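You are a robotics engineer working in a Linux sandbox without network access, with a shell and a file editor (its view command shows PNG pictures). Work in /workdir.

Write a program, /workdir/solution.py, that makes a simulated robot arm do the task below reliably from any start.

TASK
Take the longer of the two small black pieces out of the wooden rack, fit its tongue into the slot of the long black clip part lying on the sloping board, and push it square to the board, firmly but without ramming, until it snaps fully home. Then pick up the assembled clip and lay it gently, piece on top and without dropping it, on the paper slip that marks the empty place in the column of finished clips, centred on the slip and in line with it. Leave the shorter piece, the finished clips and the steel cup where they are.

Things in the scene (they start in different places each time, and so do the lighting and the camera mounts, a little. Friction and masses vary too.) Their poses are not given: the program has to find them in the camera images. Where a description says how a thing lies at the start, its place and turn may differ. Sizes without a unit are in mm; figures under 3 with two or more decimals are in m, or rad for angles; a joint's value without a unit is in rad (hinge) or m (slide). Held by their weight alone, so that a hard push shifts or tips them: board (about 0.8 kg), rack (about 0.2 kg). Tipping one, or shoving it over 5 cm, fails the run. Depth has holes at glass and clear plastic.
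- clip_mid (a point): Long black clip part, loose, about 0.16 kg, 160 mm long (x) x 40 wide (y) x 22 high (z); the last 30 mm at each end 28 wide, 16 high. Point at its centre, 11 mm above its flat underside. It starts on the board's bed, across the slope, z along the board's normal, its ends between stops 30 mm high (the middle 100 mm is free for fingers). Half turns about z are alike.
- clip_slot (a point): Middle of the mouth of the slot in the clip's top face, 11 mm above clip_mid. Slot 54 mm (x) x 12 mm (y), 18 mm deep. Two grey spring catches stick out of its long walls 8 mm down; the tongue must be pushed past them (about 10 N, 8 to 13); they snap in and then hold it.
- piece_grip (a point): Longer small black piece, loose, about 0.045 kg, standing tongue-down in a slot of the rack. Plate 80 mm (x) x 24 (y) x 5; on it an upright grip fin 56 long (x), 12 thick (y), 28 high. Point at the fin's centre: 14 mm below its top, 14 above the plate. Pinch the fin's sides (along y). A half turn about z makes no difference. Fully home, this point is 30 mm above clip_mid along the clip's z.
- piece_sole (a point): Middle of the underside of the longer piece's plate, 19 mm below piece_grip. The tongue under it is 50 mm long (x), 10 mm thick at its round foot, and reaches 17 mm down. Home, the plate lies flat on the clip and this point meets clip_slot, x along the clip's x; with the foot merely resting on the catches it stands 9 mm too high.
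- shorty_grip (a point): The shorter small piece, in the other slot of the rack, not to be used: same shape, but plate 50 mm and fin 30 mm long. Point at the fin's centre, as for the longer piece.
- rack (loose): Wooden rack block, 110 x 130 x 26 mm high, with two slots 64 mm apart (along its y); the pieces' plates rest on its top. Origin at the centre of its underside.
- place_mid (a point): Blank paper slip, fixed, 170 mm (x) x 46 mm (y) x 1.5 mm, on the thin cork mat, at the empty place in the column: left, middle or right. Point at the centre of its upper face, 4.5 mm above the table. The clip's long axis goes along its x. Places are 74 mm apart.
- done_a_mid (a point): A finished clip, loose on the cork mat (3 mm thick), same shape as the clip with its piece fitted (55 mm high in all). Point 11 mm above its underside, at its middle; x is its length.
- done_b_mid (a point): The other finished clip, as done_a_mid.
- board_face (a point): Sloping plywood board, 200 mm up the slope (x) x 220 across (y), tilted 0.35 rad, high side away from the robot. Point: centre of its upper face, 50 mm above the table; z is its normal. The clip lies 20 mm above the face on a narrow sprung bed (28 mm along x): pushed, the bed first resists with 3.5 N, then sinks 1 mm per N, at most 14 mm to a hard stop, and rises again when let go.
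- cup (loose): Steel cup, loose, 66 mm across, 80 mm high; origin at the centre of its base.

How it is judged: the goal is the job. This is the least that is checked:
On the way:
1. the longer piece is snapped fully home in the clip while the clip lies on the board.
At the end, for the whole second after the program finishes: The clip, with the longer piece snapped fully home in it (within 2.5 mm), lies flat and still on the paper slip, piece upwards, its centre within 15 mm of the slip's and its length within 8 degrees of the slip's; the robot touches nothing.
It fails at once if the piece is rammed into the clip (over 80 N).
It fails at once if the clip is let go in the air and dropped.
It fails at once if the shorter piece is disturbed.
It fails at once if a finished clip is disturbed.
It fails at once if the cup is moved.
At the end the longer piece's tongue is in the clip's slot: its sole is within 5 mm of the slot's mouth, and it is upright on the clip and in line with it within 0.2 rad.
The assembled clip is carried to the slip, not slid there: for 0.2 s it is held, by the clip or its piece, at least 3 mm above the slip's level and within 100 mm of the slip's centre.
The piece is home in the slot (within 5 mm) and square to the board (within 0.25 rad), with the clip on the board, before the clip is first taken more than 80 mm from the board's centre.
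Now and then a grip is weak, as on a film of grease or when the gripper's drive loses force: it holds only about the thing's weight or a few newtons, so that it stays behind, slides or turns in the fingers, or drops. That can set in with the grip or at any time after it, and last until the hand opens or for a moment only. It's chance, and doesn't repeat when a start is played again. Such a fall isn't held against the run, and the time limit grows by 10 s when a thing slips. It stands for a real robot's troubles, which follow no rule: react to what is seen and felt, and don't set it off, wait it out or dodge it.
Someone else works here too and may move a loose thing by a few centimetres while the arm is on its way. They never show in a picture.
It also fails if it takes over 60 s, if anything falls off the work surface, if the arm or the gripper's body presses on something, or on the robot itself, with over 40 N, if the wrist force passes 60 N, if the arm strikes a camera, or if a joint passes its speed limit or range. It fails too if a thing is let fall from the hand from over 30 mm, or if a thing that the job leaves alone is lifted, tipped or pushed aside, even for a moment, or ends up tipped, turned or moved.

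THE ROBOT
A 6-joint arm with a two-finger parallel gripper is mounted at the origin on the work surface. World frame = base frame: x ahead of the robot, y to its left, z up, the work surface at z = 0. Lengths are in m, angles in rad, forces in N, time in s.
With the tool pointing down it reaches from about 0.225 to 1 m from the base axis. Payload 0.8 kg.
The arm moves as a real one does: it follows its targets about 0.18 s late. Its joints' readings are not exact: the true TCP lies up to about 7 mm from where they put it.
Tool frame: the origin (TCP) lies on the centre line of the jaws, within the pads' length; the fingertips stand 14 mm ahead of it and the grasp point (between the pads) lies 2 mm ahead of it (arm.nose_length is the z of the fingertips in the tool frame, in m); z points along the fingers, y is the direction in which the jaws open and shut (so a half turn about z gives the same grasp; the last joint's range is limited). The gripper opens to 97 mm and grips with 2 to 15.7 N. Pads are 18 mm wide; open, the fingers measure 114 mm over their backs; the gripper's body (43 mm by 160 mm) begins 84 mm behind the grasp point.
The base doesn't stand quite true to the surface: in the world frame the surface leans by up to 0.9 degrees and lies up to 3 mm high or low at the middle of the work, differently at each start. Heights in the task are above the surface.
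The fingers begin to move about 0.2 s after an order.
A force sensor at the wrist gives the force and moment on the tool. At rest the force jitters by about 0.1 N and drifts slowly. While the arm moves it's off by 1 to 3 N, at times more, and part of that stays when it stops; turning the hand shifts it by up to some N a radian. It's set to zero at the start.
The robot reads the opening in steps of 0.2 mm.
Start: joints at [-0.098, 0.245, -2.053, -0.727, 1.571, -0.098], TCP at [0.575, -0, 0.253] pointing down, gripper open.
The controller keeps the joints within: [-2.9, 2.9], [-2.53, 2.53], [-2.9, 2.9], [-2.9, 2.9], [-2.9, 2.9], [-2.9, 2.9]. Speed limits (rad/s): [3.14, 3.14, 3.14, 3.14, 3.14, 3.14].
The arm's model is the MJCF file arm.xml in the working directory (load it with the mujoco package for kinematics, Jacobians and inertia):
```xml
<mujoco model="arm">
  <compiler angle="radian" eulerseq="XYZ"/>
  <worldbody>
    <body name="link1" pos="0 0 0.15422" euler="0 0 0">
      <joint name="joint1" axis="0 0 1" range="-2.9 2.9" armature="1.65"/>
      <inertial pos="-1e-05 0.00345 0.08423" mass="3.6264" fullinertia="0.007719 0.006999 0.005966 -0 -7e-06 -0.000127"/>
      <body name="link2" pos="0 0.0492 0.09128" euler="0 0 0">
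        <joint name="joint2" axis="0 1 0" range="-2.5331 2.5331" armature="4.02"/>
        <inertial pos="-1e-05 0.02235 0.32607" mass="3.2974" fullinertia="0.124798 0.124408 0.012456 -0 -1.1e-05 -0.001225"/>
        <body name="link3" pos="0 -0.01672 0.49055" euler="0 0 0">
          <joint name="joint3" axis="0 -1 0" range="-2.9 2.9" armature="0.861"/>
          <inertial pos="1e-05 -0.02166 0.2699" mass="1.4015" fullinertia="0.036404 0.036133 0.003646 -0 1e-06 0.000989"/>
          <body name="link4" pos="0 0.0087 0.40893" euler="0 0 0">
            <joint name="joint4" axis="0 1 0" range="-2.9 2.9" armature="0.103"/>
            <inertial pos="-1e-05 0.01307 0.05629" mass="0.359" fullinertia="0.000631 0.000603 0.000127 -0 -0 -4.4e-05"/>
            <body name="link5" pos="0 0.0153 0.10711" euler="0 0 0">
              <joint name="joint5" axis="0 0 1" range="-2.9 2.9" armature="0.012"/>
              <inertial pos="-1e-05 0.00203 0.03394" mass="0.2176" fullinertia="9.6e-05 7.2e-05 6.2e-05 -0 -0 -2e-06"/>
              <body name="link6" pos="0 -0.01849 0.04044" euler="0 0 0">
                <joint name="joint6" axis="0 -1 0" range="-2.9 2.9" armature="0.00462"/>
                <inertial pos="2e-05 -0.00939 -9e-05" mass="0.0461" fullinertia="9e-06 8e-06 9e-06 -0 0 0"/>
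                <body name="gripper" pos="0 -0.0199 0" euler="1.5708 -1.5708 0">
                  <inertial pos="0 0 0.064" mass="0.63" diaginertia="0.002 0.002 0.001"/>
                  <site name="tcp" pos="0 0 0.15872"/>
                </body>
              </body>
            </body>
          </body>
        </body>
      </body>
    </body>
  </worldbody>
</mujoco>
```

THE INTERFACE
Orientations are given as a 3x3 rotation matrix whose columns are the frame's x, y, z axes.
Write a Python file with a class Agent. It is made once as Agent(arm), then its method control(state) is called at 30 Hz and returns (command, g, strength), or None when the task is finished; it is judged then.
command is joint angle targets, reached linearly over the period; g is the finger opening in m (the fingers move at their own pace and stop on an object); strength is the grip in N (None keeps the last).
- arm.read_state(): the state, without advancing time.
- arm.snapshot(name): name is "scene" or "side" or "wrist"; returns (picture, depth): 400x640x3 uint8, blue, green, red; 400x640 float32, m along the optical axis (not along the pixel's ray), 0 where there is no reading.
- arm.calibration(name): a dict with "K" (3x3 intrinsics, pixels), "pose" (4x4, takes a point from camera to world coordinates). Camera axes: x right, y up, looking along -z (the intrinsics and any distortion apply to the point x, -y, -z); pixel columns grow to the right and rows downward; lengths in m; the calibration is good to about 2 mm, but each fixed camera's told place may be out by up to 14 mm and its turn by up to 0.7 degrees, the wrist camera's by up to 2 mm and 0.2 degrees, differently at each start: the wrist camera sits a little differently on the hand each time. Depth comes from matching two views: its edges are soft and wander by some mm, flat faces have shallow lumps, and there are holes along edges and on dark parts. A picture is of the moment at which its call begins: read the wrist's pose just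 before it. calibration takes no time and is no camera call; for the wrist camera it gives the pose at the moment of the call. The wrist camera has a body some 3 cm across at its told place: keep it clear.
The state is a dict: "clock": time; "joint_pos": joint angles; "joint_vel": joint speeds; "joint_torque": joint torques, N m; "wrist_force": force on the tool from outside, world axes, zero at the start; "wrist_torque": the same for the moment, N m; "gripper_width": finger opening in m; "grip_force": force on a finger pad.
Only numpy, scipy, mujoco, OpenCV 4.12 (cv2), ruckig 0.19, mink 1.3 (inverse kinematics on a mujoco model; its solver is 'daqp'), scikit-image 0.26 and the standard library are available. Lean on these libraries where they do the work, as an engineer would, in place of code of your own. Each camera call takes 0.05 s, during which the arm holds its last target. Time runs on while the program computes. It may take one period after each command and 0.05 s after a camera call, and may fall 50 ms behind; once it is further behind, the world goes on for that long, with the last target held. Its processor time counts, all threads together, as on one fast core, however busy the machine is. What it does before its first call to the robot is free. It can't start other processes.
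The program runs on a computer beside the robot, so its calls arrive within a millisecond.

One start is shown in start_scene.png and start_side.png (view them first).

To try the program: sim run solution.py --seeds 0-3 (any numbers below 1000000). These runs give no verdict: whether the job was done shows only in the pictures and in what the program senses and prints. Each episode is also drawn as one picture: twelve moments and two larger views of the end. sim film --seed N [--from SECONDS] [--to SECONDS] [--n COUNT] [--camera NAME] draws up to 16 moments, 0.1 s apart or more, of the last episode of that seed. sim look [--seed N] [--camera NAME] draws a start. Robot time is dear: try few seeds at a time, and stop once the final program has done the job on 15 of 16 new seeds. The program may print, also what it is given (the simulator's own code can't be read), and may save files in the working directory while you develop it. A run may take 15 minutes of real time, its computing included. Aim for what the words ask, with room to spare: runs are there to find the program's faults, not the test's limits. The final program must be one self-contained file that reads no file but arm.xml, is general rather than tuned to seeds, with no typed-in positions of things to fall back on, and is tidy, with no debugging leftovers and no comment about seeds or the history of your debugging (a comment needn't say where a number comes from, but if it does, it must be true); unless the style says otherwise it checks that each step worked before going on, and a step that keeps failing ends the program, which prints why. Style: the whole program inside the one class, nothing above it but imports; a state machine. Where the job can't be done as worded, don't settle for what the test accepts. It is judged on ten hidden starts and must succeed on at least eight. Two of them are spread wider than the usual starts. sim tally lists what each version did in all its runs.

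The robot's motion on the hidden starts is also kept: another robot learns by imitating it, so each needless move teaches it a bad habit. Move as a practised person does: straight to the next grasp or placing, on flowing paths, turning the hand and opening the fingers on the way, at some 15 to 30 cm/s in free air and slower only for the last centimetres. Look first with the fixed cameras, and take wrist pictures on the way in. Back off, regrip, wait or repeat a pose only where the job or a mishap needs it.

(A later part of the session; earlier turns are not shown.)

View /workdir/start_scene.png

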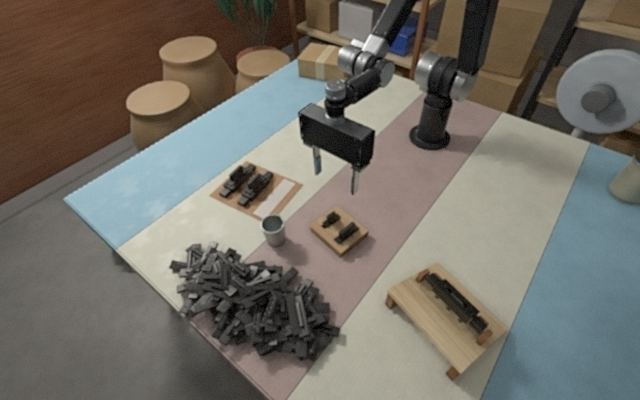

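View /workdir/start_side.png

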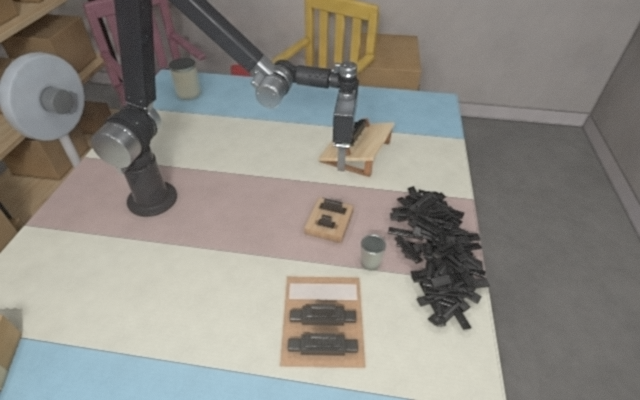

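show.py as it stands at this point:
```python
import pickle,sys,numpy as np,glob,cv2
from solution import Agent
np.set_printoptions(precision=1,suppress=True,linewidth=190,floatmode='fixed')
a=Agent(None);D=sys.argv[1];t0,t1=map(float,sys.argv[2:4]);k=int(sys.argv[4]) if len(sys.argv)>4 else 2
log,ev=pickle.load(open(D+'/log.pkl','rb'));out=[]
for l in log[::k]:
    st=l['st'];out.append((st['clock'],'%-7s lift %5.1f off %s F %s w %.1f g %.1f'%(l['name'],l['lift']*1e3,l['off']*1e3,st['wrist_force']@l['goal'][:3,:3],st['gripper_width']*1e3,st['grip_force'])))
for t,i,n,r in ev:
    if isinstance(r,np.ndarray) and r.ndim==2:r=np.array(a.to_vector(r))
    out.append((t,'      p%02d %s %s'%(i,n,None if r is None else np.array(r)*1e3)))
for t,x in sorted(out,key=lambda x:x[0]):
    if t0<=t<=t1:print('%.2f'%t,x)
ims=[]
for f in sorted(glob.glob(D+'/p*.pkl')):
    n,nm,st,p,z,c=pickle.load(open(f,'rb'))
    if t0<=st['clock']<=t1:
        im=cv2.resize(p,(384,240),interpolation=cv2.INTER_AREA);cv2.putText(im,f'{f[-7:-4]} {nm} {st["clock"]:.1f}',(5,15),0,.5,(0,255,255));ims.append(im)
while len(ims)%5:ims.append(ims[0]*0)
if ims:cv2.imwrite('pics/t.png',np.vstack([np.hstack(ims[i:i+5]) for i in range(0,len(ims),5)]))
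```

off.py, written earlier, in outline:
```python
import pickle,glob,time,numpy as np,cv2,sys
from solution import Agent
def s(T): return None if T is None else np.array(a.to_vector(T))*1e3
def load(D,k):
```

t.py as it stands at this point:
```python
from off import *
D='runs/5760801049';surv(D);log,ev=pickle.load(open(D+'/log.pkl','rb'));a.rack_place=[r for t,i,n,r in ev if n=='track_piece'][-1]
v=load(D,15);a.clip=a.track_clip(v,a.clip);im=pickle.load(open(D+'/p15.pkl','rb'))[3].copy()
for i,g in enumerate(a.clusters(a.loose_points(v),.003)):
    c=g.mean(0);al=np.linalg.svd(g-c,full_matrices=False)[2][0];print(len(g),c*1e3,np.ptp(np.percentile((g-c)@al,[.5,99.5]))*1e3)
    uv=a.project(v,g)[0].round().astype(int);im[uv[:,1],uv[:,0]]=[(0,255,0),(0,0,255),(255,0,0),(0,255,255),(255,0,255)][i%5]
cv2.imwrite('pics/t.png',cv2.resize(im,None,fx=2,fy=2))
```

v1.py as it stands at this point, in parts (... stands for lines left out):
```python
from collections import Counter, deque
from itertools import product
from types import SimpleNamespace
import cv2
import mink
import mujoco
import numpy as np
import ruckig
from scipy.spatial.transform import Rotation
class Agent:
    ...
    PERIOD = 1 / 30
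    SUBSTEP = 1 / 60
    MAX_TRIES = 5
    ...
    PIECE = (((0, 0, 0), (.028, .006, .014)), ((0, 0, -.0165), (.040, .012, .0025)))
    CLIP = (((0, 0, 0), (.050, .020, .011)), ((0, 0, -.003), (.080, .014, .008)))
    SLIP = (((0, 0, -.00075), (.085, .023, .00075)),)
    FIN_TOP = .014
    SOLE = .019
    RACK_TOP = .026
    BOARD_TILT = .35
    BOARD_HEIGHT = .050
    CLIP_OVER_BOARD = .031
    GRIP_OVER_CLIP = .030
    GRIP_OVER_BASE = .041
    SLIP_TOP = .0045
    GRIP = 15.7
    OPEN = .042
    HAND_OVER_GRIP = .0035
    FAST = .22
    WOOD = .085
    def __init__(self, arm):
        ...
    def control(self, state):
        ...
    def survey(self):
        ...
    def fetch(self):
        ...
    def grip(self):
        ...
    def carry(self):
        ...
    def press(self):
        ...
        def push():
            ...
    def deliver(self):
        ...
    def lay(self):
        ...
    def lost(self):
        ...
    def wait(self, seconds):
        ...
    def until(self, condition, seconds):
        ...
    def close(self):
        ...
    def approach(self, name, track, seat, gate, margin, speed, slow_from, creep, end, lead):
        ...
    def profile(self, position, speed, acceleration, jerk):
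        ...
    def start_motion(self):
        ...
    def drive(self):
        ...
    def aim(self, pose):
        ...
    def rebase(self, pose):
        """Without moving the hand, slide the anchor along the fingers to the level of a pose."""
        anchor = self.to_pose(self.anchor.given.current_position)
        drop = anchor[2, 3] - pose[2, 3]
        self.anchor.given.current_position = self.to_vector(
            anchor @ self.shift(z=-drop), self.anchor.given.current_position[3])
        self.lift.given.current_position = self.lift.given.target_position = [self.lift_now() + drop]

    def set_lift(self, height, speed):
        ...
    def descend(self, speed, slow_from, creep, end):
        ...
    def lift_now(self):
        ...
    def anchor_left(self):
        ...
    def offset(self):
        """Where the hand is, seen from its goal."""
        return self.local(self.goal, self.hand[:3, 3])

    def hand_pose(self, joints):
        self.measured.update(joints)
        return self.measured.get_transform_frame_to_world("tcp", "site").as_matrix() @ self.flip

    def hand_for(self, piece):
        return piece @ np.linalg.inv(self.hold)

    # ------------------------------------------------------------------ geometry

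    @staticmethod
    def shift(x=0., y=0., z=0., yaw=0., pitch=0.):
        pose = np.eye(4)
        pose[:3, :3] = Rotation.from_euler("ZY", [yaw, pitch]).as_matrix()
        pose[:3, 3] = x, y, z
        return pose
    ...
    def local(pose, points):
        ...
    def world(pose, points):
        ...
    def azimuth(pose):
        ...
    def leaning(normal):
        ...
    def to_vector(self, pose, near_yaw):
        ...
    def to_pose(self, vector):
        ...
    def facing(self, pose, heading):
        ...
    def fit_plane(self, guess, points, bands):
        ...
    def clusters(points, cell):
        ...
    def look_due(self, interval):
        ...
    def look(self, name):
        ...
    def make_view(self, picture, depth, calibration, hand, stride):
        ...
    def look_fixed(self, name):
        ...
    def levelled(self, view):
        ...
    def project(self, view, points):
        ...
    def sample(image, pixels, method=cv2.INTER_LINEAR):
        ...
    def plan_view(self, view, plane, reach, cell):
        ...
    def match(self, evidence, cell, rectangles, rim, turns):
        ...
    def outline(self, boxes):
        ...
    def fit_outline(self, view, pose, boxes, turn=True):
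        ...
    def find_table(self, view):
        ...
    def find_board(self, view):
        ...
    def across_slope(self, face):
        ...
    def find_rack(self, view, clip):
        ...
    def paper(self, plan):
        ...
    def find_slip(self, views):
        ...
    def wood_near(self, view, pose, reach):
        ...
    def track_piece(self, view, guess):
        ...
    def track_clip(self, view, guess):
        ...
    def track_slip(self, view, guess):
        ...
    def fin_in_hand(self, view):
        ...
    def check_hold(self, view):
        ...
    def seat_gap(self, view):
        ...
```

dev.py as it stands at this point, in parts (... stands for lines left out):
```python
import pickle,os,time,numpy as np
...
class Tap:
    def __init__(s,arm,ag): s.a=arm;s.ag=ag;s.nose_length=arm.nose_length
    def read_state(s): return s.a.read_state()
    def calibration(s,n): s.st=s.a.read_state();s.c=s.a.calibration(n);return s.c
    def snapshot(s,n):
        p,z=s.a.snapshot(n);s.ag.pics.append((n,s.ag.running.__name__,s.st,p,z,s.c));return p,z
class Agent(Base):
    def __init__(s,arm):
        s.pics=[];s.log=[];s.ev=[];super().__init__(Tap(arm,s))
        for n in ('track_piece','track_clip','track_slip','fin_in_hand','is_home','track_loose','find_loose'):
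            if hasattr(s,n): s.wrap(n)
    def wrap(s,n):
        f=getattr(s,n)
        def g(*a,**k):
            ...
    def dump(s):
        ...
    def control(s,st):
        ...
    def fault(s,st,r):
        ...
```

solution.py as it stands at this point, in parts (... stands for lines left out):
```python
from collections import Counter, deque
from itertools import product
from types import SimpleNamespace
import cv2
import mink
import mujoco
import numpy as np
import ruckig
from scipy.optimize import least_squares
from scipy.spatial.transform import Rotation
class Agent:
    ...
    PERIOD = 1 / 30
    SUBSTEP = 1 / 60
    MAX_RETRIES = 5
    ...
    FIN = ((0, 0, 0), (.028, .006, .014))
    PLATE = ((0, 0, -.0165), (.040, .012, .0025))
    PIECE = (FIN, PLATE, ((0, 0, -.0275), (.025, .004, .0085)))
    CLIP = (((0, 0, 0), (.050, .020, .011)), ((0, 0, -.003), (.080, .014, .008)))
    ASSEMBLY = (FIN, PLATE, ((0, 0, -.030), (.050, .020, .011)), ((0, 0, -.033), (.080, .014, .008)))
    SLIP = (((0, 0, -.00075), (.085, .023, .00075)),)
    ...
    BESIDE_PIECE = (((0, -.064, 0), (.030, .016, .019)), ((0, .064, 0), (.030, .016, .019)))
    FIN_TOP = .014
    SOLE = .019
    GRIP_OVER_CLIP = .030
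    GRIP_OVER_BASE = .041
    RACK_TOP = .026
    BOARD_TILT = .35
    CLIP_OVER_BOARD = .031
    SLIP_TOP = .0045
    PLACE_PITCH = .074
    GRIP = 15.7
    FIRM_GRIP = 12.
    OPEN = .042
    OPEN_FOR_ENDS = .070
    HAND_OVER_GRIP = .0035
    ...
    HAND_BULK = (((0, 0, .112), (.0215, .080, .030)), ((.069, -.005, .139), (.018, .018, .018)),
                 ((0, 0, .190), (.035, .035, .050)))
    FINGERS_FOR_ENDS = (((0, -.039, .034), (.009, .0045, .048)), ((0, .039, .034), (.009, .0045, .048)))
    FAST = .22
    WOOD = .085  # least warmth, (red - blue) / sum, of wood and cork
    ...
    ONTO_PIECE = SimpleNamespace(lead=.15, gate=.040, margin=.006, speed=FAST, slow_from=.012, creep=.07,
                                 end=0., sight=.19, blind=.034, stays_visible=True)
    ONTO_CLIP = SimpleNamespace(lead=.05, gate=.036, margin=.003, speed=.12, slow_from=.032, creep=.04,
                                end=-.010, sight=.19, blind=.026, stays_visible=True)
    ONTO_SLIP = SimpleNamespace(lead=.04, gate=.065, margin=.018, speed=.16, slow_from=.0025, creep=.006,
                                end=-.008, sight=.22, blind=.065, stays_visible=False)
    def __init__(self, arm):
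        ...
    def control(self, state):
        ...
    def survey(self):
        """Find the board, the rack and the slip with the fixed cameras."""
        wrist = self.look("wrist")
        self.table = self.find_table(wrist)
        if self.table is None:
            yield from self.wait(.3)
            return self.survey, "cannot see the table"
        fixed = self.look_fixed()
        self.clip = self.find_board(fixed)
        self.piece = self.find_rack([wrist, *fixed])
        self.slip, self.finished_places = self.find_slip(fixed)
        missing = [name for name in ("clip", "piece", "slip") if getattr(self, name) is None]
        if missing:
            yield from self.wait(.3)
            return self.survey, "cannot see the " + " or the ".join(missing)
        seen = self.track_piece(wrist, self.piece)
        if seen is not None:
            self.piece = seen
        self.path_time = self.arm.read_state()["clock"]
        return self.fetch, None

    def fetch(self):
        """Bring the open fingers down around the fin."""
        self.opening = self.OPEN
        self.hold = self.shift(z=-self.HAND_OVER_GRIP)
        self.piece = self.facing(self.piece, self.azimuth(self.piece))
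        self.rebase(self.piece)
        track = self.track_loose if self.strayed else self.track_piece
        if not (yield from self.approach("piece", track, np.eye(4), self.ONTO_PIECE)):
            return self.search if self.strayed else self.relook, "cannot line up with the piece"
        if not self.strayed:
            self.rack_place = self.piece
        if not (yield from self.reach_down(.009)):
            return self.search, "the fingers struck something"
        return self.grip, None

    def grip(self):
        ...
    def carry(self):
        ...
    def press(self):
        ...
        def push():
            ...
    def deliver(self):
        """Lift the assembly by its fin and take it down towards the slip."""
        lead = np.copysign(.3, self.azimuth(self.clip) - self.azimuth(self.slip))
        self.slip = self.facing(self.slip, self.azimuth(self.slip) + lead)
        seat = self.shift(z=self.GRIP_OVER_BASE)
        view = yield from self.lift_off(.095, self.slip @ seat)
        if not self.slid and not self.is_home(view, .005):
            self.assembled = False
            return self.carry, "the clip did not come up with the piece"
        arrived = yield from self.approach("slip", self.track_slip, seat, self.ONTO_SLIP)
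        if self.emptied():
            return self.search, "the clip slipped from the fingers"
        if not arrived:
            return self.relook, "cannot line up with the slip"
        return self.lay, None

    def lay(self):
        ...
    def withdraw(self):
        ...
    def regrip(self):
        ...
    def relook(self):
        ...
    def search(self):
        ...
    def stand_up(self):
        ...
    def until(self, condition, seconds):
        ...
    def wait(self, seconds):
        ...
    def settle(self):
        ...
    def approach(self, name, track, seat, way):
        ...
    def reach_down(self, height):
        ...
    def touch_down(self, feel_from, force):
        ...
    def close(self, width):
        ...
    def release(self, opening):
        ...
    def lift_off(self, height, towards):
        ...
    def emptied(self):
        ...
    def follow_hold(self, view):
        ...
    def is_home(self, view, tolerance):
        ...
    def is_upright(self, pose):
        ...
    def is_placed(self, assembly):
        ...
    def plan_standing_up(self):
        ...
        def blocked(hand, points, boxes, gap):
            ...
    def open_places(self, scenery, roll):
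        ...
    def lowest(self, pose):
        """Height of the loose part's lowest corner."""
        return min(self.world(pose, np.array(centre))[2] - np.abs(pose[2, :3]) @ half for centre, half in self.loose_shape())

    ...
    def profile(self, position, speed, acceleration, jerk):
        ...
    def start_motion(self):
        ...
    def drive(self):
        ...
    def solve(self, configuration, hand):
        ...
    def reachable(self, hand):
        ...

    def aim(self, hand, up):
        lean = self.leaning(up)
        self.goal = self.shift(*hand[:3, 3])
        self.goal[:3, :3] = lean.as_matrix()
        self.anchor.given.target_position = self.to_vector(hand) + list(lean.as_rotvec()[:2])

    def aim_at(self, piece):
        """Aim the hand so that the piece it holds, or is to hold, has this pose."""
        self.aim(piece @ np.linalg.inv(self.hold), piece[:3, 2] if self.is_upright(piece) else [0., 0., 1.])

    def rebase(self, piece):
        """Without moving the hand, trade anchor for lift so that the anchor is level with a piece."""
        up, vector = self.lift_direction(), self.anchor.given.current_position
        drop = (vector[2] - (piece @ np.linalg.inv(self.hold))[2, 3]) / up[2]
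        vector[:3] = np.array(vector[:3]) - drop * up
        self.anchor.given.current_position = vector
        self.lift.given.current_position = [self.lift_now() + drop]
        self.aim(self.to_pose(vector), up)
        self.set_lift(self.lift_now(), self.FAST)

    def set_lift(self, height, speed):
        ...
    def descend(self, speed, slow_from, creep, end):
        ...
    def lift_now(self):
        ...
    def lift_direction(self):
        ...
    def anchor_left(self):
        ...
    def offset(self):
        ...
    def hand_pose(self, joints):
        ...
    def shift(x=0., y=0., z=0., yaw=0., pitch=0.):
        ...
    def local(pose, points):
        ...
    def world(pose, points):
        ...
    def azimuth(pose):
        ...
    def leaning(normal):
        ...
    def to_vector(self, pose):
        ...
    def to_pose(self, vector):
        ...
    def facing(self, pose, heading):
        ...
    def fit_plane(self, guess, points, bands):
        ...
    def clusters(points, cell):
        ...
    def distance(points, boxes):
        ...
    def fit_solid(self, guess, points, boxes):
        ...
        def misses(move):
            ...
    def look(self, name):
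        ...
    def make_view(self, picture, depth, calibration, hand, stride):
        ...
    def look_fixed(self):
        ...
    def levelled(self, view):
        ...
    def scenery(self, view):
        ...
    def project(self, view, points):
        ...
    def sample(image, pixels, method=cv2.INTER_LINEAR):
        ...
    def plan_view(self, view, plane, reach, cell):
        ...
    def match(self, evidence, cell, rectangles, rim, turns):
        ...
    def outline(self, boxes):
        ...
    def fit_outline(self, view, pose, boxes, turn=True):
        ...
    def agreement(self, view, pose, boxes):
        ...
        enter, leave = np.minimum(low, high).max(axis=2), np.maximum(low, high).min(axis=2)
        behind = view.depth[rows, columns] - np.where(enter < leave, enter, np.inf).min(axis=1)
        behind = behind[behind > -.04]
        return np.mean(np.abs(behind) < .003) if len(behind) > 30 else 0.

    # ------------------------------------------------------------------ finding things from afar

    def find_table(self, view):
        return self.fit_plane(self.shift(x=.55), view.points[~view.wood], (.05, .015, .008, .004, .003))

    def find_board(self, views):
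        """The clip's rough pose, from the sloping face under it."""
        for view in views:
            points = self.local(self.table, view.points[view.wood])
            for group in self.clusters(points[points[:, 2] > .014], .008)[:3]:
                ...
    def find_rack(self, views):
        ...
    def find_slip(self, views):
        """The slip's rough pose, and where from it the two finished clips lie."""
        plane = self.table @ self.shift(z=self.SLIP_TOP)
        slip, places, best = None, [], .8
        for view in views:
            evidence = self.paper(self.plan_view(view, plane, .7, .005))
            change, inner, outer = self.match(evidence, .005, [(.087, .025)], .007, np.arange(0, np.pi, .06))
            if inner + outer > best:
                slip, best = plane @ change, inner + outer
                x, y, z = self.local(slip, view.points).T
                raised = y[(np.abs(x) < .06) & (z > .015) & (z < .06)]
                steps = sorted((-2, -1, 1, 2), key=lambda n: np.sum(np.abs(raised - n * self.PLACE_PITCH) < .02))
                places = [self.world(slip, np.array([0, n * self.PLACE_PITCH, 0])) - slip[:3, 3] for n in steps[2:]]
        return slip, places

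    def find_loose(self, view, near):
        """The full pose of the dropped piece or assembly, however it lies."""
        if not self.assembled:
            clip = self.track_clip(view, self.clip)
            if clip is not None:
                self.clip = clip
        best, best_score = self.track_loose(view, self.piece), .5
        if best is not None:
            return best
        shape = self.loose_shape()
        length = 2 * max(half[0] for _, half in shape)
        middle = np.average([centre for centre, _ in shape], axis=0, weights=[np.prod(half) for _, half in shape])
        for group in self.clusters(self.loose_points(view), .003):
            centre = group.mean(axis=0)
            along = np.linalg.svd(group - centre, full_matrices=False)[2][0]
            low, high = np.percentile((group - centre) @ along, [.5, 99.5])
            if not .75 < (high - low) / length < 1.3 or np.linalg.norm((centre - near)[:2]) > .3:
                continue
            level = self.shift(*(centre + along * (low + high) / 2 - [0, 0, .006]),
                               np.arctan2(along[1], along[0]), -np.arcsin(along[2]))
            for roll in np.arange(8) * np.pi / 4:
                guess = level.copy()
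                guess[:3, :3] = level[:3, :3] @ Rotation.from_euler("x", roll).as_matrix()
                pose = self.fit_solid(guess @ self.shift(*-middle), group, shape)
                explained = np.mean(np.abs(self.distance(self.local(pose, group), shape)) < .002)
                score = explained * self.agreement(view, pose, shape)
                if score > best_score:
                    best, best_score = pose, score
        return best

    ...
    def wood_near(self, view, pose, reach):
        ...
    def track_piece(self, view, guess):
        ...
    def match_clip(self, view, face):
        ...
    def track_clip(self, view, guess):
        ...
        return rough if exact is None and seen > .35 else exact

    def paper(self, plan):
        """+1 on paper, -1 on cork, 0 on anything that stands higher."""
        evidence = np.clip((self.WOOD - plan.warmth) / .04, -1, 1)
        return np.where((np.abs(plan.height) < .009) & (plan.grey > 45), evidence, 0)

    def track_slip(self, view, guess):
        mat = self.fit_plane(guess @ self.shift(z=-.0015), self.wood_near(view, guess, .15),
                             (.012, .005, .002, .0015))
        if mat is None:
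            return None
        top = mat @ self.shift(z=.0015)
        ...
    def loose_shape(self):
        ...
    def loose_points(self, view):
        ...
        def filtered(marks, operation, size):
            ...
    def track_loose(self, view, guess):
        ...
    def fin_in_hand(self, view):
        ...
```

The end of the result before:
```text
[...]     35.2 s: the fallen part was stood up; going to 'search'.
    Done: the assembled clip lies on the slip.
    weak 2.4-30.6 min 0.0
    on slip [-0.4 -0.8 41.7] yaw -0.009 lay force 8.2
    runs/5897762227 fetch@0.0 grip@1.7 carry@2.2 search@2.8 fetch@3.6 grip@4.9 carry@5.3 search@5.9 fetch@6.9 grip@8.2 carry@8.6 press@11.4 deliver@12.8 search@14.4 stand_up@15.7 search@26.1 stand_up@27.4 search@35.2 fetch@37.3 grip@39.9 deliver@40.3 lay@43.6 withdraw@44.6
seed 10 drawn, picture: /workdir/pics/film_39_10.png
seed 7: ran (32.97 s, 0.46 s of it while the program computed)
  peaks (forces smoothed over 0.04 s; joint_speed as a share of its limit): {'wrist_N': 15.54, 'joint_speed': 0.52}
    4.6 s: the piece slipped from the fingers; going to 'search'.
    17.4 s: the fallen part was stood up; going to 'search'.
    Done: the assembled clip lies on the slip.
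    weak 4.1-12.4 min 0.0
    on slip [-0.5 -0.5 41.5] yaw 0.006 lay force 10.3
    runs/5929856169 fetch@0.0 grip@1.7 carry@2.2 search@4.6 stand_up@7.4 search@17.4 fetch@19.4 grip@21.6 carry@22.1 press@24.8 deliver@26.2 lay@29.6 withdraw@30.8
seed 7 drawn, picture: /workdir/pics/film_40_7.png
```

```bash
cd /workdir; python show.py runs/5897762227 2.1 2.9 2 | cut -c1-110; python show.py runs/5897762227 5.2 6 2 | cut -c1-110; sed -i 's/self.clusters(self.loose_points(view), .003)/self.clusters(self.loose_points(view), .005)/' solution.py; python off.py old/4* | grep -c False; cat > t.py <<'E'
from off import *
for D in sorted(glob.glob('old/4*')):
  surv(D);log,ev=pickle.load(open(D+'/log.pkl','rb'));a.rack_place=[r for t,i,n,r in ev if n=='track_piece' and r is not None][-1];a.assembled=1
  a.slip=[r for t,i,n,r in ev if n=='track_slip' and r is not None][-1];a.piece=a.shift(z=1)
  v=load(D,len(glob.glob(D+'/p*.pkl'))-1)
  if a.find_loose(v,a.slip[:3,3]) is None:
    print([len(g) for g in a.clusters(a.loose_points(v),.005)]);ag=a.agreement
    def g(v,p,sh):
        x=ag(v,p,sh);print('   hyp',s(np.linalg.inv(a.slip)@p),x);return x
    a.agreement=g;a.find_loose(v,a.slip[:3,3]);del a.agreement
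E
python t.py
```

```text
2.11 grip    lift   0.0 off [ 0.3 -0.1  0.6] F [-0.4  0.2 -0.0] w 23.6 g 0.0
2.17 grip    lift   0.0 off [ 0.2 -0.1  0.5] F [-0.5 -1.0  0.3] w 13.9 g 0.0
2.21       p08 fin_in_hand [ 0.9 -3.0  3.6]
2.29 carry   lift   1.6 off [ 0.3 -0.1  0.5] F [-1.0  0.2  1.9] w 11.9 g 15.7
2.36 carry   lift   6.0 off [ 0.3 -0.1  0.5] F [-0.5 -0.2  1.1] w 11.9 g 15.7
2.42 carry   lift  14.0 off [ 0.3 -0.1  0.5] F [-0.3 -0.1  0.1] w 11.9 g 1.7
2.49 carry   lift  25.5 off [-0.8  0.1  0.0] F [ 0.4 -0.2 -0.1] w 11.9 g 1.1
2.56 carry   lift  39.4 off [-2.0  0.3  2.8] F [-0.2 -0.7  0.1] w 11.9 g 1.1
2.62 carry   lift  54.0 off [ -66.9 -296.8  -72.3] F [ 0.4  0.2 -0.7] w 11.9 g 1.1
2.69 carry   lift  67.5 off [ -64.5 -297.9  -62.0] F [-0.4  0.1 -1.2] w 11.9 g 1.1
2.76 search  lift  84.5 off [29.7  4.0 32.8] F [-0.4  0.6 -2.3] w 5.3 g 0.0
2.76       p09 fin_in_hand [  5.1 -35.5   2.2]
2.88 search  lift  91.8 off [30.1  3.9 54.8] F [ 0.2 -0.3  1.0] w 0.5 g 0.0
5.21 grip    lift   0.0 off [ 0.3 -0.2  0.7] F [-0.5 -0.0 -0.1] w 28.4 g 0.0
5.28 grip    lift   0.0 off [ 0.3 -0.1  0.6] F [-0.3 -0.2 -0.1] w 18.7 g 0.0
5.34 carry   lift   0.6 off [ 0.3 -0.0  0.5] F [-0.4 -1.0  0.5] w 11.9 g 15.6
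5.34       p14 fin_in_hand [ 1.5 -3.0 -0.6]
5.46 carry   lift   3.4 off [0.3 0.1 0.5] F [-0.3 -0.0  1.4] w 11.9 g 15.6
5.53 carry   lift   9.6 off [0.3 0.1 0.5] F [-0.3  0.0  1.5] w 11.9 g 15.6
5.59 carry   lift  19.4 off [0.3 0.1 0.4] F [0.9 0.2 3.7] w 11.9 g 15.6
5.66 carry   lift  32.3 off [-1.4  0.4  1.0] F [-0.0 -0.7 -1.1] w 11.9 g 15.6
5.72 carry   lift  46.7 off [-2.5  0.7  6.0] F [ 0.2 -1.6 -1.4] w 11.9 g 8.8
5.79 carry   lift  61.0 off [ -67.0 -293.8  -66.8] F [-0.7 -0.6 -1.5] w 11.9 g 2.8
5.86 carry   lift  73.3 off [ -64.9 -294.9  -55.7] F [ 0.9 -0.3 -1.3] w 11.9 g 2.6
5.92 search  lift  87.2 off [29.7  4.2 36.2] F [-0.5 -0.0  0.8] w 5.4 g 0.0
5.92       p15 fin_in_hand None
4
[3109, 25]
   hyp [    3.    -0.    48. -3143.    -7.   108.] 0.2971014492753623
   hyp [   -3.    27.    38.  3150. -1355.   -13.] 0.04929577464788732
   hyp [   -3.    27.    38.  3150. -1346.   -14.] 0.050788091068301226
   hyp [   -3.    30.    25.  3184. -1806.   -36.] 0.09363957597173145
   hyp [   -8.    32.    29.  3204. -1695.   -94.] 0.11238095238095239
   hyp [   -5.   -31.    24. -3191.  1843.   -58.] 0.10401891252955082
   hyp [    1.   -31.    24. -3173.  1836.   -33.] 0.10098095787651472
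   hyp [    3.   -28.    38. -3135.  1356.    13.] 0.04857142857142857
[3015, 395]
   hyp [   1.    1.   47. 3136.  -33.   96.] 0.31846259437199725
   hyp [    2.    26.    38.  3134. -1361.    14.] 0.055204140310523286
   hyp [    1.    29.    25.  3179. -1826.   -13.] 0.13144180660104227
   hyp [    1.    29.    25.  3177. -1832.   -12.] 0.12990762124711316
   hyp [   -4.     0.    -9.  3930. -2918. -1114.] 0.023376623376623377
   hyp [   -5.   -32.    25. -3218.  1804.   -81.] 0.11896135265700483
   hyp [   -5.   -32.    26. -3211.  1790.   -79.] 0.11265899454875833
   hyp [   -4.   -28.    38. -3166.  1340.   -23.] 0.07292882147024504
[3010]
   hyp [    1.    -2.    47. -3182.   100.    96.] 0.324018629407851
   hyp [   -1.    26.    38.  3133. -1322.    14.] 0.05530216647662486
   hyp [   -0.    26.    38.  3132. -1332.    15.] 0.05155807365439093
   hyp [   -1.    29.    23.  3178. -1856.   -39.] 0.10207612456747404
   hyp [   -5.    -0.    -9. -3199.  3061.   -82.] 0.027131782945736434
   hyp [   -3.   -31.    25. -3186.  1813.   -49.] 0.10535714285714286
   hyp [   -4.   -31.    25. -3192.  1815.   -58.] 0.10415412402167369
   hyp [   -2.   -28.    38. -3145.  1328.    -4.] 0.048963133640553
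[3059]
   hyp [   3.    1.   47. 3120.   -5.   96.] 0.3241830065359477
   hyp [   -1.    26.    38.  3149. -1344.    -6.] 0.05014084507042253
   hyp [    1.    29.    22.  3183. -1907.   -44.] 0.07259825327510917
   hyp [    1.    29.    21.  3183. -1907.   -48.] 0.0711159737417943
   hyp [   -2.     3.    -8.  3275. -3054.  -183.] 0.021343377275580666
   hyp [   -2.   -31.    24. -3199.  1846.   -58.] 0.11180832857957787
   hyp [   -2.   -31.    24. -3197.  1847.   -58.] 0.11161731207289294
   hyp [    1.   -28.    38. -3151.  1357.   -10.] 0.041025641025641026
```

```bash
cd /workdir; python - <<'E'
s=open('solution.py').read()
i=s.index("            level = self.shift(*(centre + along");j=s.index("                pose = self.fit_solid(guess @ self.shift(*-middle)")
s=s[:i]+'''            centre += along * (low + high) / 2
            for roll, depth in product(np.arange(8) * np.pi / 4, (.005, .016)):
                guess = self.shift(*centre - [0, 0, depth], np.arctan2(along[1], along[0]), -np.arcsin(along[2]))
                guess[:3, :3] = guess[:3, :3] @ Rotation.from_euler("x", roll).as_matrix()
'''+s[j:]
open('solution.py','w').write(s)
E
python off.py old/4* | grep -c False; python t.py; sed -n 1,480p solution.py; awk 'length>120{print FNR": "length}' solution.py; wc solution.py
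```

```text
0
from collections import Counter, deque
from itertools import product
from types import SimpleNamespace

import cv2
import mink
import mujoco
import numpy as np
import ruckig
from scipy.optimize import least_squares
from scipy.spatial.transform import Rotation


class Agent:
    """Snaps the longer piece into the clip and lays the assembly on the paper slip.

    A state machine: each state is a generator that yields once per control period and returns
    the next state and, if a check failed, the reason.

        survey -> fetch -> grip -> carry -> press -> deliver -> lay -> withdraw
        after a mishap: regrip, relook, search, stand_up

    Poses are 4x4 matrices with z up. The hand's frame is the tool's, turned over about x.
    The hand's path is the sum of two jerk-limited motions: an anchor, which goes from one contact
    pose to the next, and a lift above it. Overlapping them rounds the corners.
    """

    PERIOD = 1 / 30
    SUBSTEP = 1 / 60
    MAX_RETRIES = 5

    # Shapes are boxes, (centre, half sizes), about piece_grip, clip_mid or place_mid.
    FIN = ((0, 0, 0), (.028, .006, .014))
    PLATE = ((0, 0, -.0165), (.040, .012, .0025))
    PIECE = (FIN, PLATE, ((0, 0, -.0275), (.025, .004, .0085)))
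    CLIP = (((0, 0, 0), (.050, .020, .011)), ((0, 0, -.003), (.080, .014, .008)))
    ASSEMBLY = (FIN, PLATE, ((0, 0, -.030), (.050, .020, .011)), ((0, 0, -.033), (.080, .014, .008)))
    SLIP = (((0, 0, -.00075), (.085, .023, .00075)),)
    # Room for the shorter piece in the rack, on whichever side of the longer one it stands.
    BESIDE_PIECE = (((0, -.064, 0), (.030, .016, .019)), ((0, .064, 0), (.030, .016, .019)))
    FIN_TOP = .014
    SOLE = .019
    GRIP_OVER_CLIP = .030
    GRIP_OVER_BASE = .041
    RACK_TOP = .026
    BOARD_TILT = .35
    CLIP_OVER_BOARD = .031
    SLIP_TOP = .0045
    PLACE_PITCH = .074

    GRIP = 15.7
    FIRM_GRIP = 12.
    OPEN = .042
    OPEN_FOR_ENDS = .070
    HAND_OVER_GRIP = .0035
    # The gripper's body, the camera and the wrist, and the fingers when open for the fin's ends.
    HAND_BULK = (((0, 0, .112), (.0215, .080, .030)), ((.069, -.005, .139), (.018, .018, .018)),
                 ((0, 0, .190), (.035, .035, .050)))
    FINGERS_FOR_ENDS = (((0, -.039, .034), (.009, .0045, .048)), ((0, .039, .034), (.009, .0045, .048)))
    FAST = .22
    WOOD = .085  # least warmth, (red - blue) / sum, of wood and cork

    # How to come down on each thing. The descent begins when the anchor is within `lead`, waits at
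    # the height `gate` unless lined up within `margin`, slows from `speed` to `creep` at `slow_from`
    # and stops at `end`. Wrist pictures are taken from `sight` away down to the height `blind`.
    ONTO_PIECE = SimpleNamespace(lead=.15, gate=.040, margin=.006, speed=FAST, slow_from=.012, creep=.07,
                                 end=0., sight=.19, blind=.034, stays_visible=True)
    ONTO_CLIP = SimpleNamespace(lead=.05, gate=.036, margin=.003, speed=.12, slow_from=.032, creep=.04,
                                end=-.010, sight=.19, blind=.026, stays_visible=True)
    ONTO_SLIP = SimpleNamespace(lead=.04, gate=.065, margin=.018, speed=.16, slow_from=.0025, creep=.006,
                                end=-.008, sight=.22, blind=.065, stays_visible=False)

    def __init__(self, arm):
        cv2.setNumThreads(1)
        self.arm = arm
        self.model = mujoco.MjModel.from_xml_path("arm.xml")
        self.measured = mink.Configuration(self.model)
        self.commanded = mink.Configuration(self.model)
        self.task = mink.FrameTask("tcp", "site", position_cost=1., orientation_cost=.3)
        self.limits = [mink.ConfigurationLimit(self.model)]
        self.flip = np.diag([1., -1., -1., 1.])

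        self.state = self.now = self.hand = None
        self.forces = deque(maxlen=8)
        self.anchor = self.lift = self.goal = self.final_descent = self.path_time = None
        self.opening = self.gripped_width = .097
        self.last_look = 0.

        self.table = self.piece = self.rack_place = self.clip = self.slip = None
        self.finished_places = []
        self.hold = None  # the piece's pose in the hand
        self.fin = None  # the fin's x, z and pitch in the hand when `hold` was measured
        self.jaw_middle = 0.  # y of the gripped fin as the wrist camera sees it
        self.slid = self.assembled = self.strayed = False

        self.retries = Counter()
        self.running = self.survey()

    def control(self, state):
        self.state, self.now = state, state["clock"]
        self.hand = self.hand_pose(state["joint_pos"])
        self.forces.append(np.array(state["wrist_force"]))
        if self.anchor is None:
            self.start_motion()
        while True:
            try:
                next(self.running)
                return self.drive(), self.opening, self.GRIP
            except StopIteration as end:
                following, trouble = end.value
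            if following is None:
                print(f"Stopping: {trouble}." if trouble else "Done: the assembled clip lies on the slip.")
                return None
            if trouble:
                self.retries[following] += 1
                if self.retries[following] > self.MAX_RETRIES:
                    print(f"Stopping after {self.MAX_RETRIES} retries: {trouble}.")
                    return None
                print(f"{self.now:.1f} s: {trouble}; going to '{following.__name__}'.")
            self.running = following()

    # ------------------------------------------------------------------ states

    def survey(self):
        """Find the board, the rack and the slip with the fixed cameras."""
        wrist = self.look("wrist")
        self.table = self.find_table(wrist)
        if self.table is None:
            yield from self.wait(.3)
            return self.survey, "cannot see the table"
        fixed = self.look_fixed()
        self.clip = self.find_board(fixed)
        self.piece = self.find_rack([wrist, *fixed])
        self.slip, self.finished_places = self.find_slip(fixed)
        missing = [name for name in ("clip", "piece", "slip") if getattr(self, name) is None]
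        if missing:
            yield from self.wait(.3)
            return self.survey, "cannot see the " + " or the ".join(missing)
        seen = self.track_piece(wrist, self.piece)
        if seen is not None:
            self.piece = seen
        self.path_time = self.arm.read_state()["clock"]
        return self.fetch, None

    def fetch(self):
        """Bring the open fingers down around the fin."""
        self.opening = self.OPEN
        self.hold = self.shift(z=-self.HAND_OVER_GRIP)
        self.piece = self.facing(self.piece, self.azimuth(self.piece))
        self.rebase(self.piece)
        track = self.track_loose if self.strayed else self.track_piece
        if not (yield from self.approach("piece", track, np.eye(4), self.ONTO_PIECE)):
            return self.search if self.strayed else self.relook, "cannot line up with the piece"
        if not self.strayed:
            self.rack_place = self.piece
        if not (yield from self.reach_down(.009)):
            return self.search, "the fingers struck something"
        return self.grip, None

    def grip(self):
        """Close on the fin and measure how it sits between the fingers."""
        if not (yield from self.close(.012)):
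            return self.search, "the fingers missed the fin"
        if self.state["grip_force"] < self.FIRM_GRIP:
            return self.regrip, "the grip is weak"
        view = self.look("wrist")
        self.fin = self.fin_in_hand(view)
        if self.fin is None:
            return self.search, "cannot see the fin between the fingers"
        x, z, pitch = self.fin
        self.hold, self.slid = self.shift(x, self.jaw_middle, z, pitch=pitch), False
        if not self.strayed and not self.assembled:
            seen = self.fit_outline(view, view.hand @ self.hold, (self.PLATE,), turn=False)
            if seen is not None:
                self.hold = np.linalg.inv(view.hand) @ seen
                self.jaw_middle = self.hold[1, 3]
        return self.deliver if self.assembled else self.carry, None

    def carry(self):
        """Take the piece to just above the slot, camera leading."""
        lead = np.copysign(.5, self.azimuth(self.clip) - self.azimuth(self.rack_place))
        self.clip = self.facing(self.clip, self.azimuth(self.clip) + lead)
        seat = self.shift(z=self.GRIP_OVER_CLIP)
        view = yield from self.lift_off(.09, self.clip @ seat)
        if self.retries[self.carry] and self.is_home(view, .002):
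            self.assembled = True
            return self.deliver, "the piece was home after all"
        arrived = yield from self.approach("clip", self.track_clip, seat, self.ONTO_CLIP)
        if self.emptied():
            return self.search, "the piece slipped from the fingers"
        if not arrived:
            return self.relook, "cannot line up with the clip"
        return self.press, None

    def press(self):
        """Push along the board's normal until the force says firm and the camera says home."""
        yield from self.until(lambda: self.offset()[2] < .0175, 1.)
        if self.emptied():
            return self.search, "the piece slipped from the fingers"
        rest = np.median(self.forces, axis=0)

        def push():
            return (self.forces[-1] - rest) @ self.clip[:3, 2]

        yield from self.until(lambda: self.offset()[2] < .010 or push() > 6.5, 1.)
        if push() > 6.5:
            return self.carry, "the tongue struck the rim of the slot"
        # In a weak grip the piece slides up until the fingertips bear on its plate.
        deepest = -.020 + self.hold[2, 3]
        for firm in (14., 20.):
            self.descend(.04, slow_from=-.011, creep=.010, end=deepest)
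            yield from self.until(lambda: push() > firm + 7 or push() > firm and self.offset()[2] < -.009
                                  or self.lift_now() < deepest + .0001, 3.5)
            self.set_lift(self.lift_now(), .04)
            if self.emptied():
                return self.search, "the piece slipped from the fingers"
            view = self.look("wrist")
            self.follow_hold(view)
            if self.is_home(view, .002):
                self.assembled, self.piece = True, self.clip @ self.shift(z=self.GRIP_OVER_CLIP)
                if self.slid or self.state["grip_force"] < self.FIRM_GRIP:
                    return self.regrip, "the grip is too weak to carry the clip"
                return self.deliver, None
        return self.carry, "the piece did not snap home"

    def deliver(self):
        """Lift the assembly by its fin and take it down towards the slip."""
        lead = np.copysign(.3, self.azimuth(self.clip) - self.azimuth(self.slip))
        self.slip = self.facing(self.slip, self.azimuth(self.slip) + lead)
        seat = self.shift(z=self.GRIP_OVER_BASE)
        view = yield from self.lift_off(.095, self.slip @ seat)
        if not self.slid and not self.is_home(view, .005):
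            self.assembled = False
            return self.carry, "the clip did not come up with the piece"
        arrived = yield from self.approach("slip", self.track_slip, seat, self.ONTO_SLIP)
        if self.emptied():
            return self.search, "the clip slipped from the fingers"
        if not arrived:
            return self.relook, "cannot line up with the slip"
        return self.lay, None

    def lay(self):
        """Feel for the slip, then let go."""
        touched = yield from self.touch_down(.0045, 3.)
        if self.emptied():
            return self.search, "the clip slipped from the fingers"
        if not touched:
            return self.relook, "felt no slip under the clip"
        self.piece = self.hand @ self.hold
        yield from self.release(self.OPEN)
        return self.withdraw, None

    def withdraw(self):
        """Back away and check the result."""
        self.set_lift(.07, self.FAST)
        yield from self.until(lambda: self.offset()[2] > .06, 1.5)
        seen = self.track_loose(self.look("wrist"), self.piece)
        if seen is None or not self.is_placed(seen):
            return self.search, "the clip is not seen squarely on the slip"
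        return None, None

    def regrip(self):
        """Let the thing rest where it lies, open the fingers and centre them on the fin again."""
        self.rebase(self.piece)
        self.set_lift(0., .05)
        yield from self.until(lambda: self.offset()[2] > -.004, 1.)
        self.opening = .03
        yield from self.until(lambda: self.state["gripper_width"] > .015, 1.)
        self.hold = self.shift(0., self.jaw_middle, -self.HAND_OVER_GRIP)
        self.aim_at(self.piece)
        yield from self.until(lambda: self.state["gripper_width"] > .026, 1.)
        return self.grip, None

    def relook(self):
        """Draw back towards the base for a clear view, and find the goal afresh."""
        self.set_lift(.13, self.FAST)
        yield from self.until(lambda: self.offset()[2] > .09, 1.5)
        back = self.to_pose(self.anchor.given.current_position)
        back[:2, 3] *= 1 - .09 / np.linalg.norm(back[:2, 3])
        self.aim(back, self.goal[:3, 2])
        yield from self.settle()
        if self.opening > 0:
            return self.survey, None
        if self.assembled:
            return self.deliver, None
        clip = self.find_board(self.look_fixed())
        if clip is not None:
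            self.clip = clip
        return self.carry, None

    def search(self):
        """Look down on the place where the piece or the assembly was lost, if need be from other sides."""
        self.strayed = True
        lost_at = self.hand[:3, 3]
        self.set_lift(.15, self.FAST)
        yield from self.until(lambda: self.lift_now() > .06, 1.)
        self.opening = .09
        level, yaw = self.anchor.given.current_position[2:4]
        azimuth = self.azimuth(self.hand)
        for rise, heading in ((0., yaw), (.07, azimuth - .8), (.07, azimuth + .8)):
            lookout = self.shift(*lost_at[:2], max(level, .04) + rise, heading) @ self.shift(x=-.03)
            self.aim(lookout, lookout[:3, 2])
            yield from self.settle()
            found = self.find_loose(self.look("wrist"), lost_at)
            if found is None:
                continue
            self.piece = found
            if self.assembled and self.is_placed(found):
                return None, None
            return self.fetch if self.is_upright(found) else self.stand_up, None
        return None, "cannot find the dropped " + ("clip" if self.assembled else "piece")

    def stand_up(self):
        """Pinch a fallen part by its fin's ends and set it upright, or first move it to open table."""
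        plan = self.plan_standing_up()
        if plan is None:
            return None, "the fallen part lies where the hand has no room to pinch it"
        self.hold, place = plan
        self.opening = self.OPEN_FOR_ENDS
        self.rebase(self.piece)
        self.aim_at(self.piece)
        yield from self.until(lambda: self.anchor_left() < .02, 5.)
        self.descend(.15, slow_from=.025, creep=.04, end=0.)
        if not (yield from self.reach_down(.003)):
            return self.search, "the fingers struck something"
        if not (yield from self.close(.056)):
            return self.search, "the fingers missed the fin's ends"
        height = .027 if self.assembled and self.is_upright(place) else .10
        self.set_lift(height, self.FAST)
        yield from self.until(lambda: self.offset()[2] > .6 * height, 1.5)
        self.aim_at(place)
        yield from self.until(lambda: self.anchor_left() < .002 or self.emptied(), 6.)
        if not self.emptied():
            self.descend(.12, slow_from=.024, creep=.015, end=-.008)
            yield from self.touch_down(.022, 4.)
        if self.emptied():
            return self.search, "the fallen part slipped from the fingers"
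        self.piece = self.hand @ self.hold
        yield from self.release(self.OPEN_FOR_ENDS)
        return self.search, "the fallen part was " + ("stood up" if self.is_upright(place) else "moved to open table")

    # ------------------------------------------------------------------ steps and checks

    def until(self, condition, seconds):
        deadline = self.now + seconds
        while not condition():
            if self.now > deadline:
                return False
            yield
        return True

    def wait(self, seconds):
        yield from self.until(lambda: False, seconds)

    def settle(self):
        yield from self.until(lambda: np.linalg.norm(self.offset() - [0, 0, *self.lift.given.target_position]) < .006
                              and self.anchor_left() < .002, 5.)

    def approach(self, name, track, seat, way):
        """Head for a seat on the named thing, correcting the aim with each wrist picture."""
        steady = passing = False
        self.aim_at(getattr(self, name) @ seat)
        deadline = self.now + 6.
        while self.now < deadline and not self.emptied():
            offset = self.offset()
            away = np.linalg.norm(offset[:2])
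            if away < way.sight and self.now - self.last_look > .22:
                view = self.look("wrist")
                if self.opening == 0:
                    self.follow_hold(view)
                seen = track(view, getattr(self, name))
                if seen is not None:
                    steady = np.linalg.norm(self.local(seen, getattr(self, name)[:3, 3])) < way.margin
                    setattr(self, name, seen)
                elif way.stays_visible and not passing:
                    steady = False
                self.aim_at(getattr(self, name) @ seat)
            funnel = way.margin + .003 * passing + .2 * max(offset[2] - way.blind, 0)
            if steady and self.anchor_left() < way.margin and away < funnel:
                if not passing:
                    self.descend(way.speed, way.slow_from, way.creep, way.end)
                    passing = True
                if offset[2] < way.blind:
                    return True
            elif passing or self.anchor_left() < way.lead:
                self.set_lift(way.gate, way.speed)
                passing = False
            yield
        return False

    def reach_down(self, height):
        """Follow the descent under way to a height; false if something stops the fingers."""
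        rest = np.median(self.forces, axis=0)
        yield from self.until(lambda: self.offset()[2] < height or (self.forces[-1] - rest)[2] > 8, 3.)
        return self.offset()[2] < height

    def touch_down(self, feel_from, force):
        """Follow the descent under way until the load meets its support, and stop there."""
        yield from self.until(lambda: self.offset()[2] < feel_from or self.emptied()
                              or self.forces[-1][2] - self.forces[0][2] > 8, 2.5)
        rest = np.median(self.forces, axis=0)
        touched = yield from self.until(lambda: (self.forces[-1] - rest)[2] > force or self.emptied(), 2.4)
        self.set_lift(self.offset()[2], .03)
        return touched

    def close(self, width):
        """Close the fingers; true if they stop on something of the expected width."""
        self.opening = 0.
        yield from self.until(lambda: self.state["grip_force"] > self.FIRM_GRIP, .9)
        self.gripped_width = self.state["gripper_width"]
        return abs(self.gripped_width - width) < .003

    def release(self, opening):
        self.opening = opening
        yield from self.until(lambda: self.state["gripper_width"] > self.gripped_width + .001, 1.)

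    def lift_off(self, height, towards):
        """Rise, bend towards the next seat, and return a picture of the load once it is in the air."""
        self.set_lift(height, self.FAST)
        start = self.hand[2, 3] - self.offset()[2]
        yield from self.until(lambda: self.lift_now() > .04, 1.)
        self.aim_at(towards)
        yield from self.until(lambda: self.hand[2, 3] > start + .035 or self.emptied(), .6)
        view = self.look("wrist")
        self.follow_hold(view)
        return view

    def emptied(self):
        return self.opening == 0 and self.state["gripper_width"] < self.gripped_width - .003

    def follow_hold(self, view):
        """Keep `hold` true if the fin has slid or turned between the fingers."""
        fin = self.fin_in_hand(view)
        if fin is None:
            self.slid = True
        elif (np.abs(fin - self.fin) > (.002, .0012, .03)).any():
            x, z, pitch = self.fin = fin
            self.hold, self.slid = self.shift(x, self.jaw_middle, z, pitch=pitch), True

    def is_home(self, view, tolerance):
        """Whether the clip's near end is as close under the held piece as it is once snapped."""
        centre, half = self.ASSEMBLY[-1]
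        x, y, z = self.local(view.hand @ self.hold, view.points).T
        end = (np.abs(x - .065) < .009) & (np.abs(y) < .009)
        return end.sum() >= 10 and abs(centre[2] + half[2] - np.median(z[end])) < tolerance

    def is_upright(self, pose):
        return pose[2, 2] > np.cos(.6)

    def is_placed(self, assembly):
        on_slip = np.linalg.inv(self.slip @ self.shift(z=self.GRIP_OVER_BASE)) @ assembly
        return np.linalg.norm(on_slip[:3, 3]) < .009 and abs(on_slip[1, 0]) < .08 and on_slip[2, 2] > .98

    def plan_standing_up(self):
        """A hold on the fin's ends and a place to set the part down that both leave the hand room.

        The hand slants one way to pinch and the other way to set the part upright: a piece in the rack,
        an assembly where it lies. Failing that it pinches from above and only moves the part.
        """
        wrist = self.look("wrist")
        near, *far = (self.scenery(view) for view in (wrist, *self.look_fixed()))
        near = near[self.distance(self.local(self.piece, near), self.loose_shape()) > .003]
        far = np.vstack([near[:0], *far])
        around = np.vstack([near, far[np.linalg.norm((far - self.piece[:3, 3])[:, :2], axis=1) > .12]])
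        lying = self.piece = self.piece if self.piece[2, 1] > 0 else self.piece @ self.shift(yaw=np.pi)
        roll = np.arctan2(lying[2, 1], lying[2, 2])
        if self.assembled:
            under = self.local(self.table, self.world(lying, np.array([0, 0, -self.SOLE])))
            support = max(self.lowest(np.linalg.inv(self.table) @ lying), 0)
            uprights = [self.table @ self.shift(*under[:2], support + self.GRIP_OVER_BASE,
                                                np.arctan2(lying[1, 0], lying[0, 0]))]
        else:
            uprights = [self.rack_place, self.rack_place @ self.shift(yaw=np.pi)]
        options = [*product((.8, .65, .5), uprights, (.005,)),
                   *product((0., .3, -.3), self.open_places(around, roll), (.005, .001))]

        def blocked(hand, points, boxes, gap):
            points = self.local(hand, points)
            points = points[(np.abs(points[:, :2]).max(axis=1) < .1) & (points[:, 2] > -.02)]
            return (self.distance(points, boxes) < gap).sum() > 4
512: 125
 1055  5965 54624 solution.py
```

```bash
cd /workdir; python - <<'E'
s=open('solution.py').read()
def rep(a,b):
    global s
    assert s.count(a)==1,a
    s=s.replace(a,b)
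rep('''        self.piece = self.facing(self.piece, self.azimuth(self.piece))
        self.rebase''','''        self.piece = self.facing(self.piece, (self.azimuth(self.piece) + self.to_vector(self.hand)[3]) / 2)
        self.rebase''')
rep('''                    steady = False
                self.aim_at(getattr(self, name) @ seat)
            funnel = way.margin + .003 * passing + .2 * max(offset[2] - way.blind, 0)
            if steady and self.anchor_left() < way.margin and away < funnel:
''','''                    steady = False
            # If the thing has been moved while the hand is low, rise before going after it.
            piece = getattr(self, name) @ seat
            moved = np.linalg.norm(self.local(self.goal, self.hand_for(piece)[:3, 3])[:2]) > 2 * way.margin
            if not moved or self.lift_now() > way.gate - .004:
                self.aim_at(piece)
            funnel = way.margin + .003 * passing + .2 * max(offset[2] - way.blind, 0)
            if steady and not moved and self.anchor_left() < way.margin and away < funnel:
''')
rep('''    def aim_at(self, piece):
        """Aim the hand so that the piece it holds, or is to hold, has this pose."""
        self.aim(piece @ np.linalg.inv(self.hold), piece''','''    def hand_for(self, piece):
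        """The hand's pose when the piece it holds, or is to hold, has this pose."""
        return piece @ np.linalg.inv(self.hold)

    def aim_at(self, piece):
        self.aim(self.hand_for(piece), piece''')
rep("(piece @ np.linalg.inv(self.hold))[2, 3]","self.hand_for(piece)[2, 3]")
rep('''lambda: self.state["grip_force"] > self.FIRM_GRIP, .9)''','''lambda: self.state["grip_force"] > self.FIRM_GRIP
                              and self.state["gripper_width"] < width + .001, .9)''')
rep('''        """Draw back towards the base for a clear view, and find the goal afresh."""''','''        """Rise and move aside for a clear view, and find the goal afresh."""''')
rep('''        back = self.to_pose(self.anchor.given.current_position)
        back[:2, 3] *= 1 - .09 / np.linalg.norm(back[:2, 3])
        self.aim(back, self.goal[:3, 2])
''','''        anchor = self.to_pose(self.anchor.given.current_position)
        aside = anchor[:2, 1] * np.copysign(.09, -anchor[:2, 1] @ anchor[:2, 3])
        self.aim(self.shift(*aside) @ anchor, self.goal[:3, 2])
''')
rep('''        centre, half = self.ASSEMBLY[-1]
        x, y, z = self.local(view.hand @ self.hold, view.points).T
''','''        fin = self.fin_in_hand(view)
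        if fin is None:
            return False
        centre, half = self.ASSEMBLY[-1]
        x, y, z = self.local(view.hand @ self.shift(fin[0], self.jaw_middle, fin[1], pitch=fin[2]), view.points).T
''')
rep("self.plan_view(view, plane, .7, .005)","self.plan_view(view, plane, .75, .005)")
rep('''    def find_table(self, view):
''','''    def find_table(self, view):
        """The work surface, as a frame in the middle of the arm's reach."""
''')
rep('''        return min(self.world(pose, np.array(centre))[2] - np.abs(pose[2, :3]) @ half for centre, half in self.loose_shape())
''','''        return pose[2, 3] + min(pose[2, :3] @ centre - np.abs(pose[2, :3]) @ half
                                for centre, half in self.loose_shape())
''')
open('solution.py','w').write(s)
d=open('dev.py').read()
d=d.replace("s.c=s.a.calibration(n);return s.c","""s.c=s.a.calibration(n)
"""+"").replace("    def calibration(s,n): s.st=s.a.read_state();s.c=s.a.calibration(n)\n","""    def calibration(s,n):
        s.st=s.a.read_state();s.c=s.a.calibration(n);g=s.ag;nm=g.running.__name__
        if n=='wrist' and nm in('survey','fetch','carry'):
            key='carry' if nm=='carry' else 'fetch'
            if nm!='survey' and np.linalg.norm(g.offset())<(.075 if key=='carry' else .10): s.__dict__[key]=1
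            if key not in s.__dict__ and g.opening>0 or key not in s.__dict__ and np.linalg.norm(g.offset())<.2 and np.linalg.norm(g.offset()[:2])<.19 and g.lift_now()>.03 and g.goal[2,2]<.97:
                s.c=dict(s.c);s.c['pose']=np.array(s.c['pose']);s.c['pose'][:2,3]+=[.025,-.028];g.follow_hold=(lambda v:None)
            else: g.__dict__.pop('follow_hold',None)
        return s.c
""")
open('shove.py','w').write(d)
E
cat > scan.py <<'E'
from off import *
for D in sorted(glob.glob('old/*')+glob.glob('runs/*')):
    log,ev=pickle.load(open(D+'/log.pkl','rb'));surv(D)
    C=[r for t,i,n,r in ev if n=='track_clip' and r is not None];P=[r for t,i,n,r in ev if n=='track_piece' and r is not None]
    if C:print(D[-4:],'%.0f/%.0f'%(np.linalg.norm(a.clip[:2,3]-C[-1][:2,3])*1e3,np.linalg.norm(P[0][:2,3]-P[-1][:2,3])*1e3),end='; ')
E
python scan.py; sim run shove.py --seeds 14,15
```

```text
8295 15/0; 3113 8/1; 8402 5/3; 8852 15/1; 9853 10/1; 5240 20/1; 9785 19/1; 7416 12/2; 5452 25/2; 4509 13/0; 9895 23/1; 1510 11/2; 7357 12/1; 0023 6/1; 1740 23/1; 8742 23/1; 5417 12/1; 3884 6/1; 9080 23/1; 9766 9/2; 5171 5/1; 8004 13/1; 4055 23/1; 8158 12/1; 7763 11/2; 5859 23/1; 2859 5/3; 1049 12/2; 2227 23/1; 6169 12/2; seed 14: ran (16.15 s, 0.13 s of it while the program computed)
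  peaks (forces smoothed over 0.04 s; joint_speed as a share of its limit): {'wrist_N': 14.65, 'joint_speed': 0.28}
  printed:
    Done: the assembled clip lies on the slip.
    fin range [ 0.1 -3.9  2.1] [ 1.1 -3.4  8.7]
    on slip [-1.   0.  41.4] yaw -0.013 lay force 9.2
    runs/6080637165 fetch@0.0 grip@2.6 carry@3.0 press@7.3 deliver@8.7 lay@12.9 withdraw@14.0
seed 15: ran (17.47 s, 0.65 s of it while the program computed)
  peaks (forces smoothed over 0.04 s; joint_speed as a share of its limit): {'wrist_N': 14.76, 'joint_speed': 0.39}
  printed:
    1.6 s: the fingers struck something; going to 'search'.
    Done: the assembled clip lies on the slip.
    fin range [ 0.7 -2.6 -5.7] [ 1.9 -2.1  4.4]
    on slip [-0.6  0.9 41.7] yaw -0.004 lay force 9.2
    runs/6088030798 fetch@0.0 search@1.6 fetch@2.8 grip@4.5 carry@5.0 press@9.0 deliver@10.4 lay@14.2 withdraw@15.3
seed 14 drawn, picture: /workdir/pics/film_42_14.png
seed 15 drawn, picture: /workdir/pics/film_42_15.png
2 run
```

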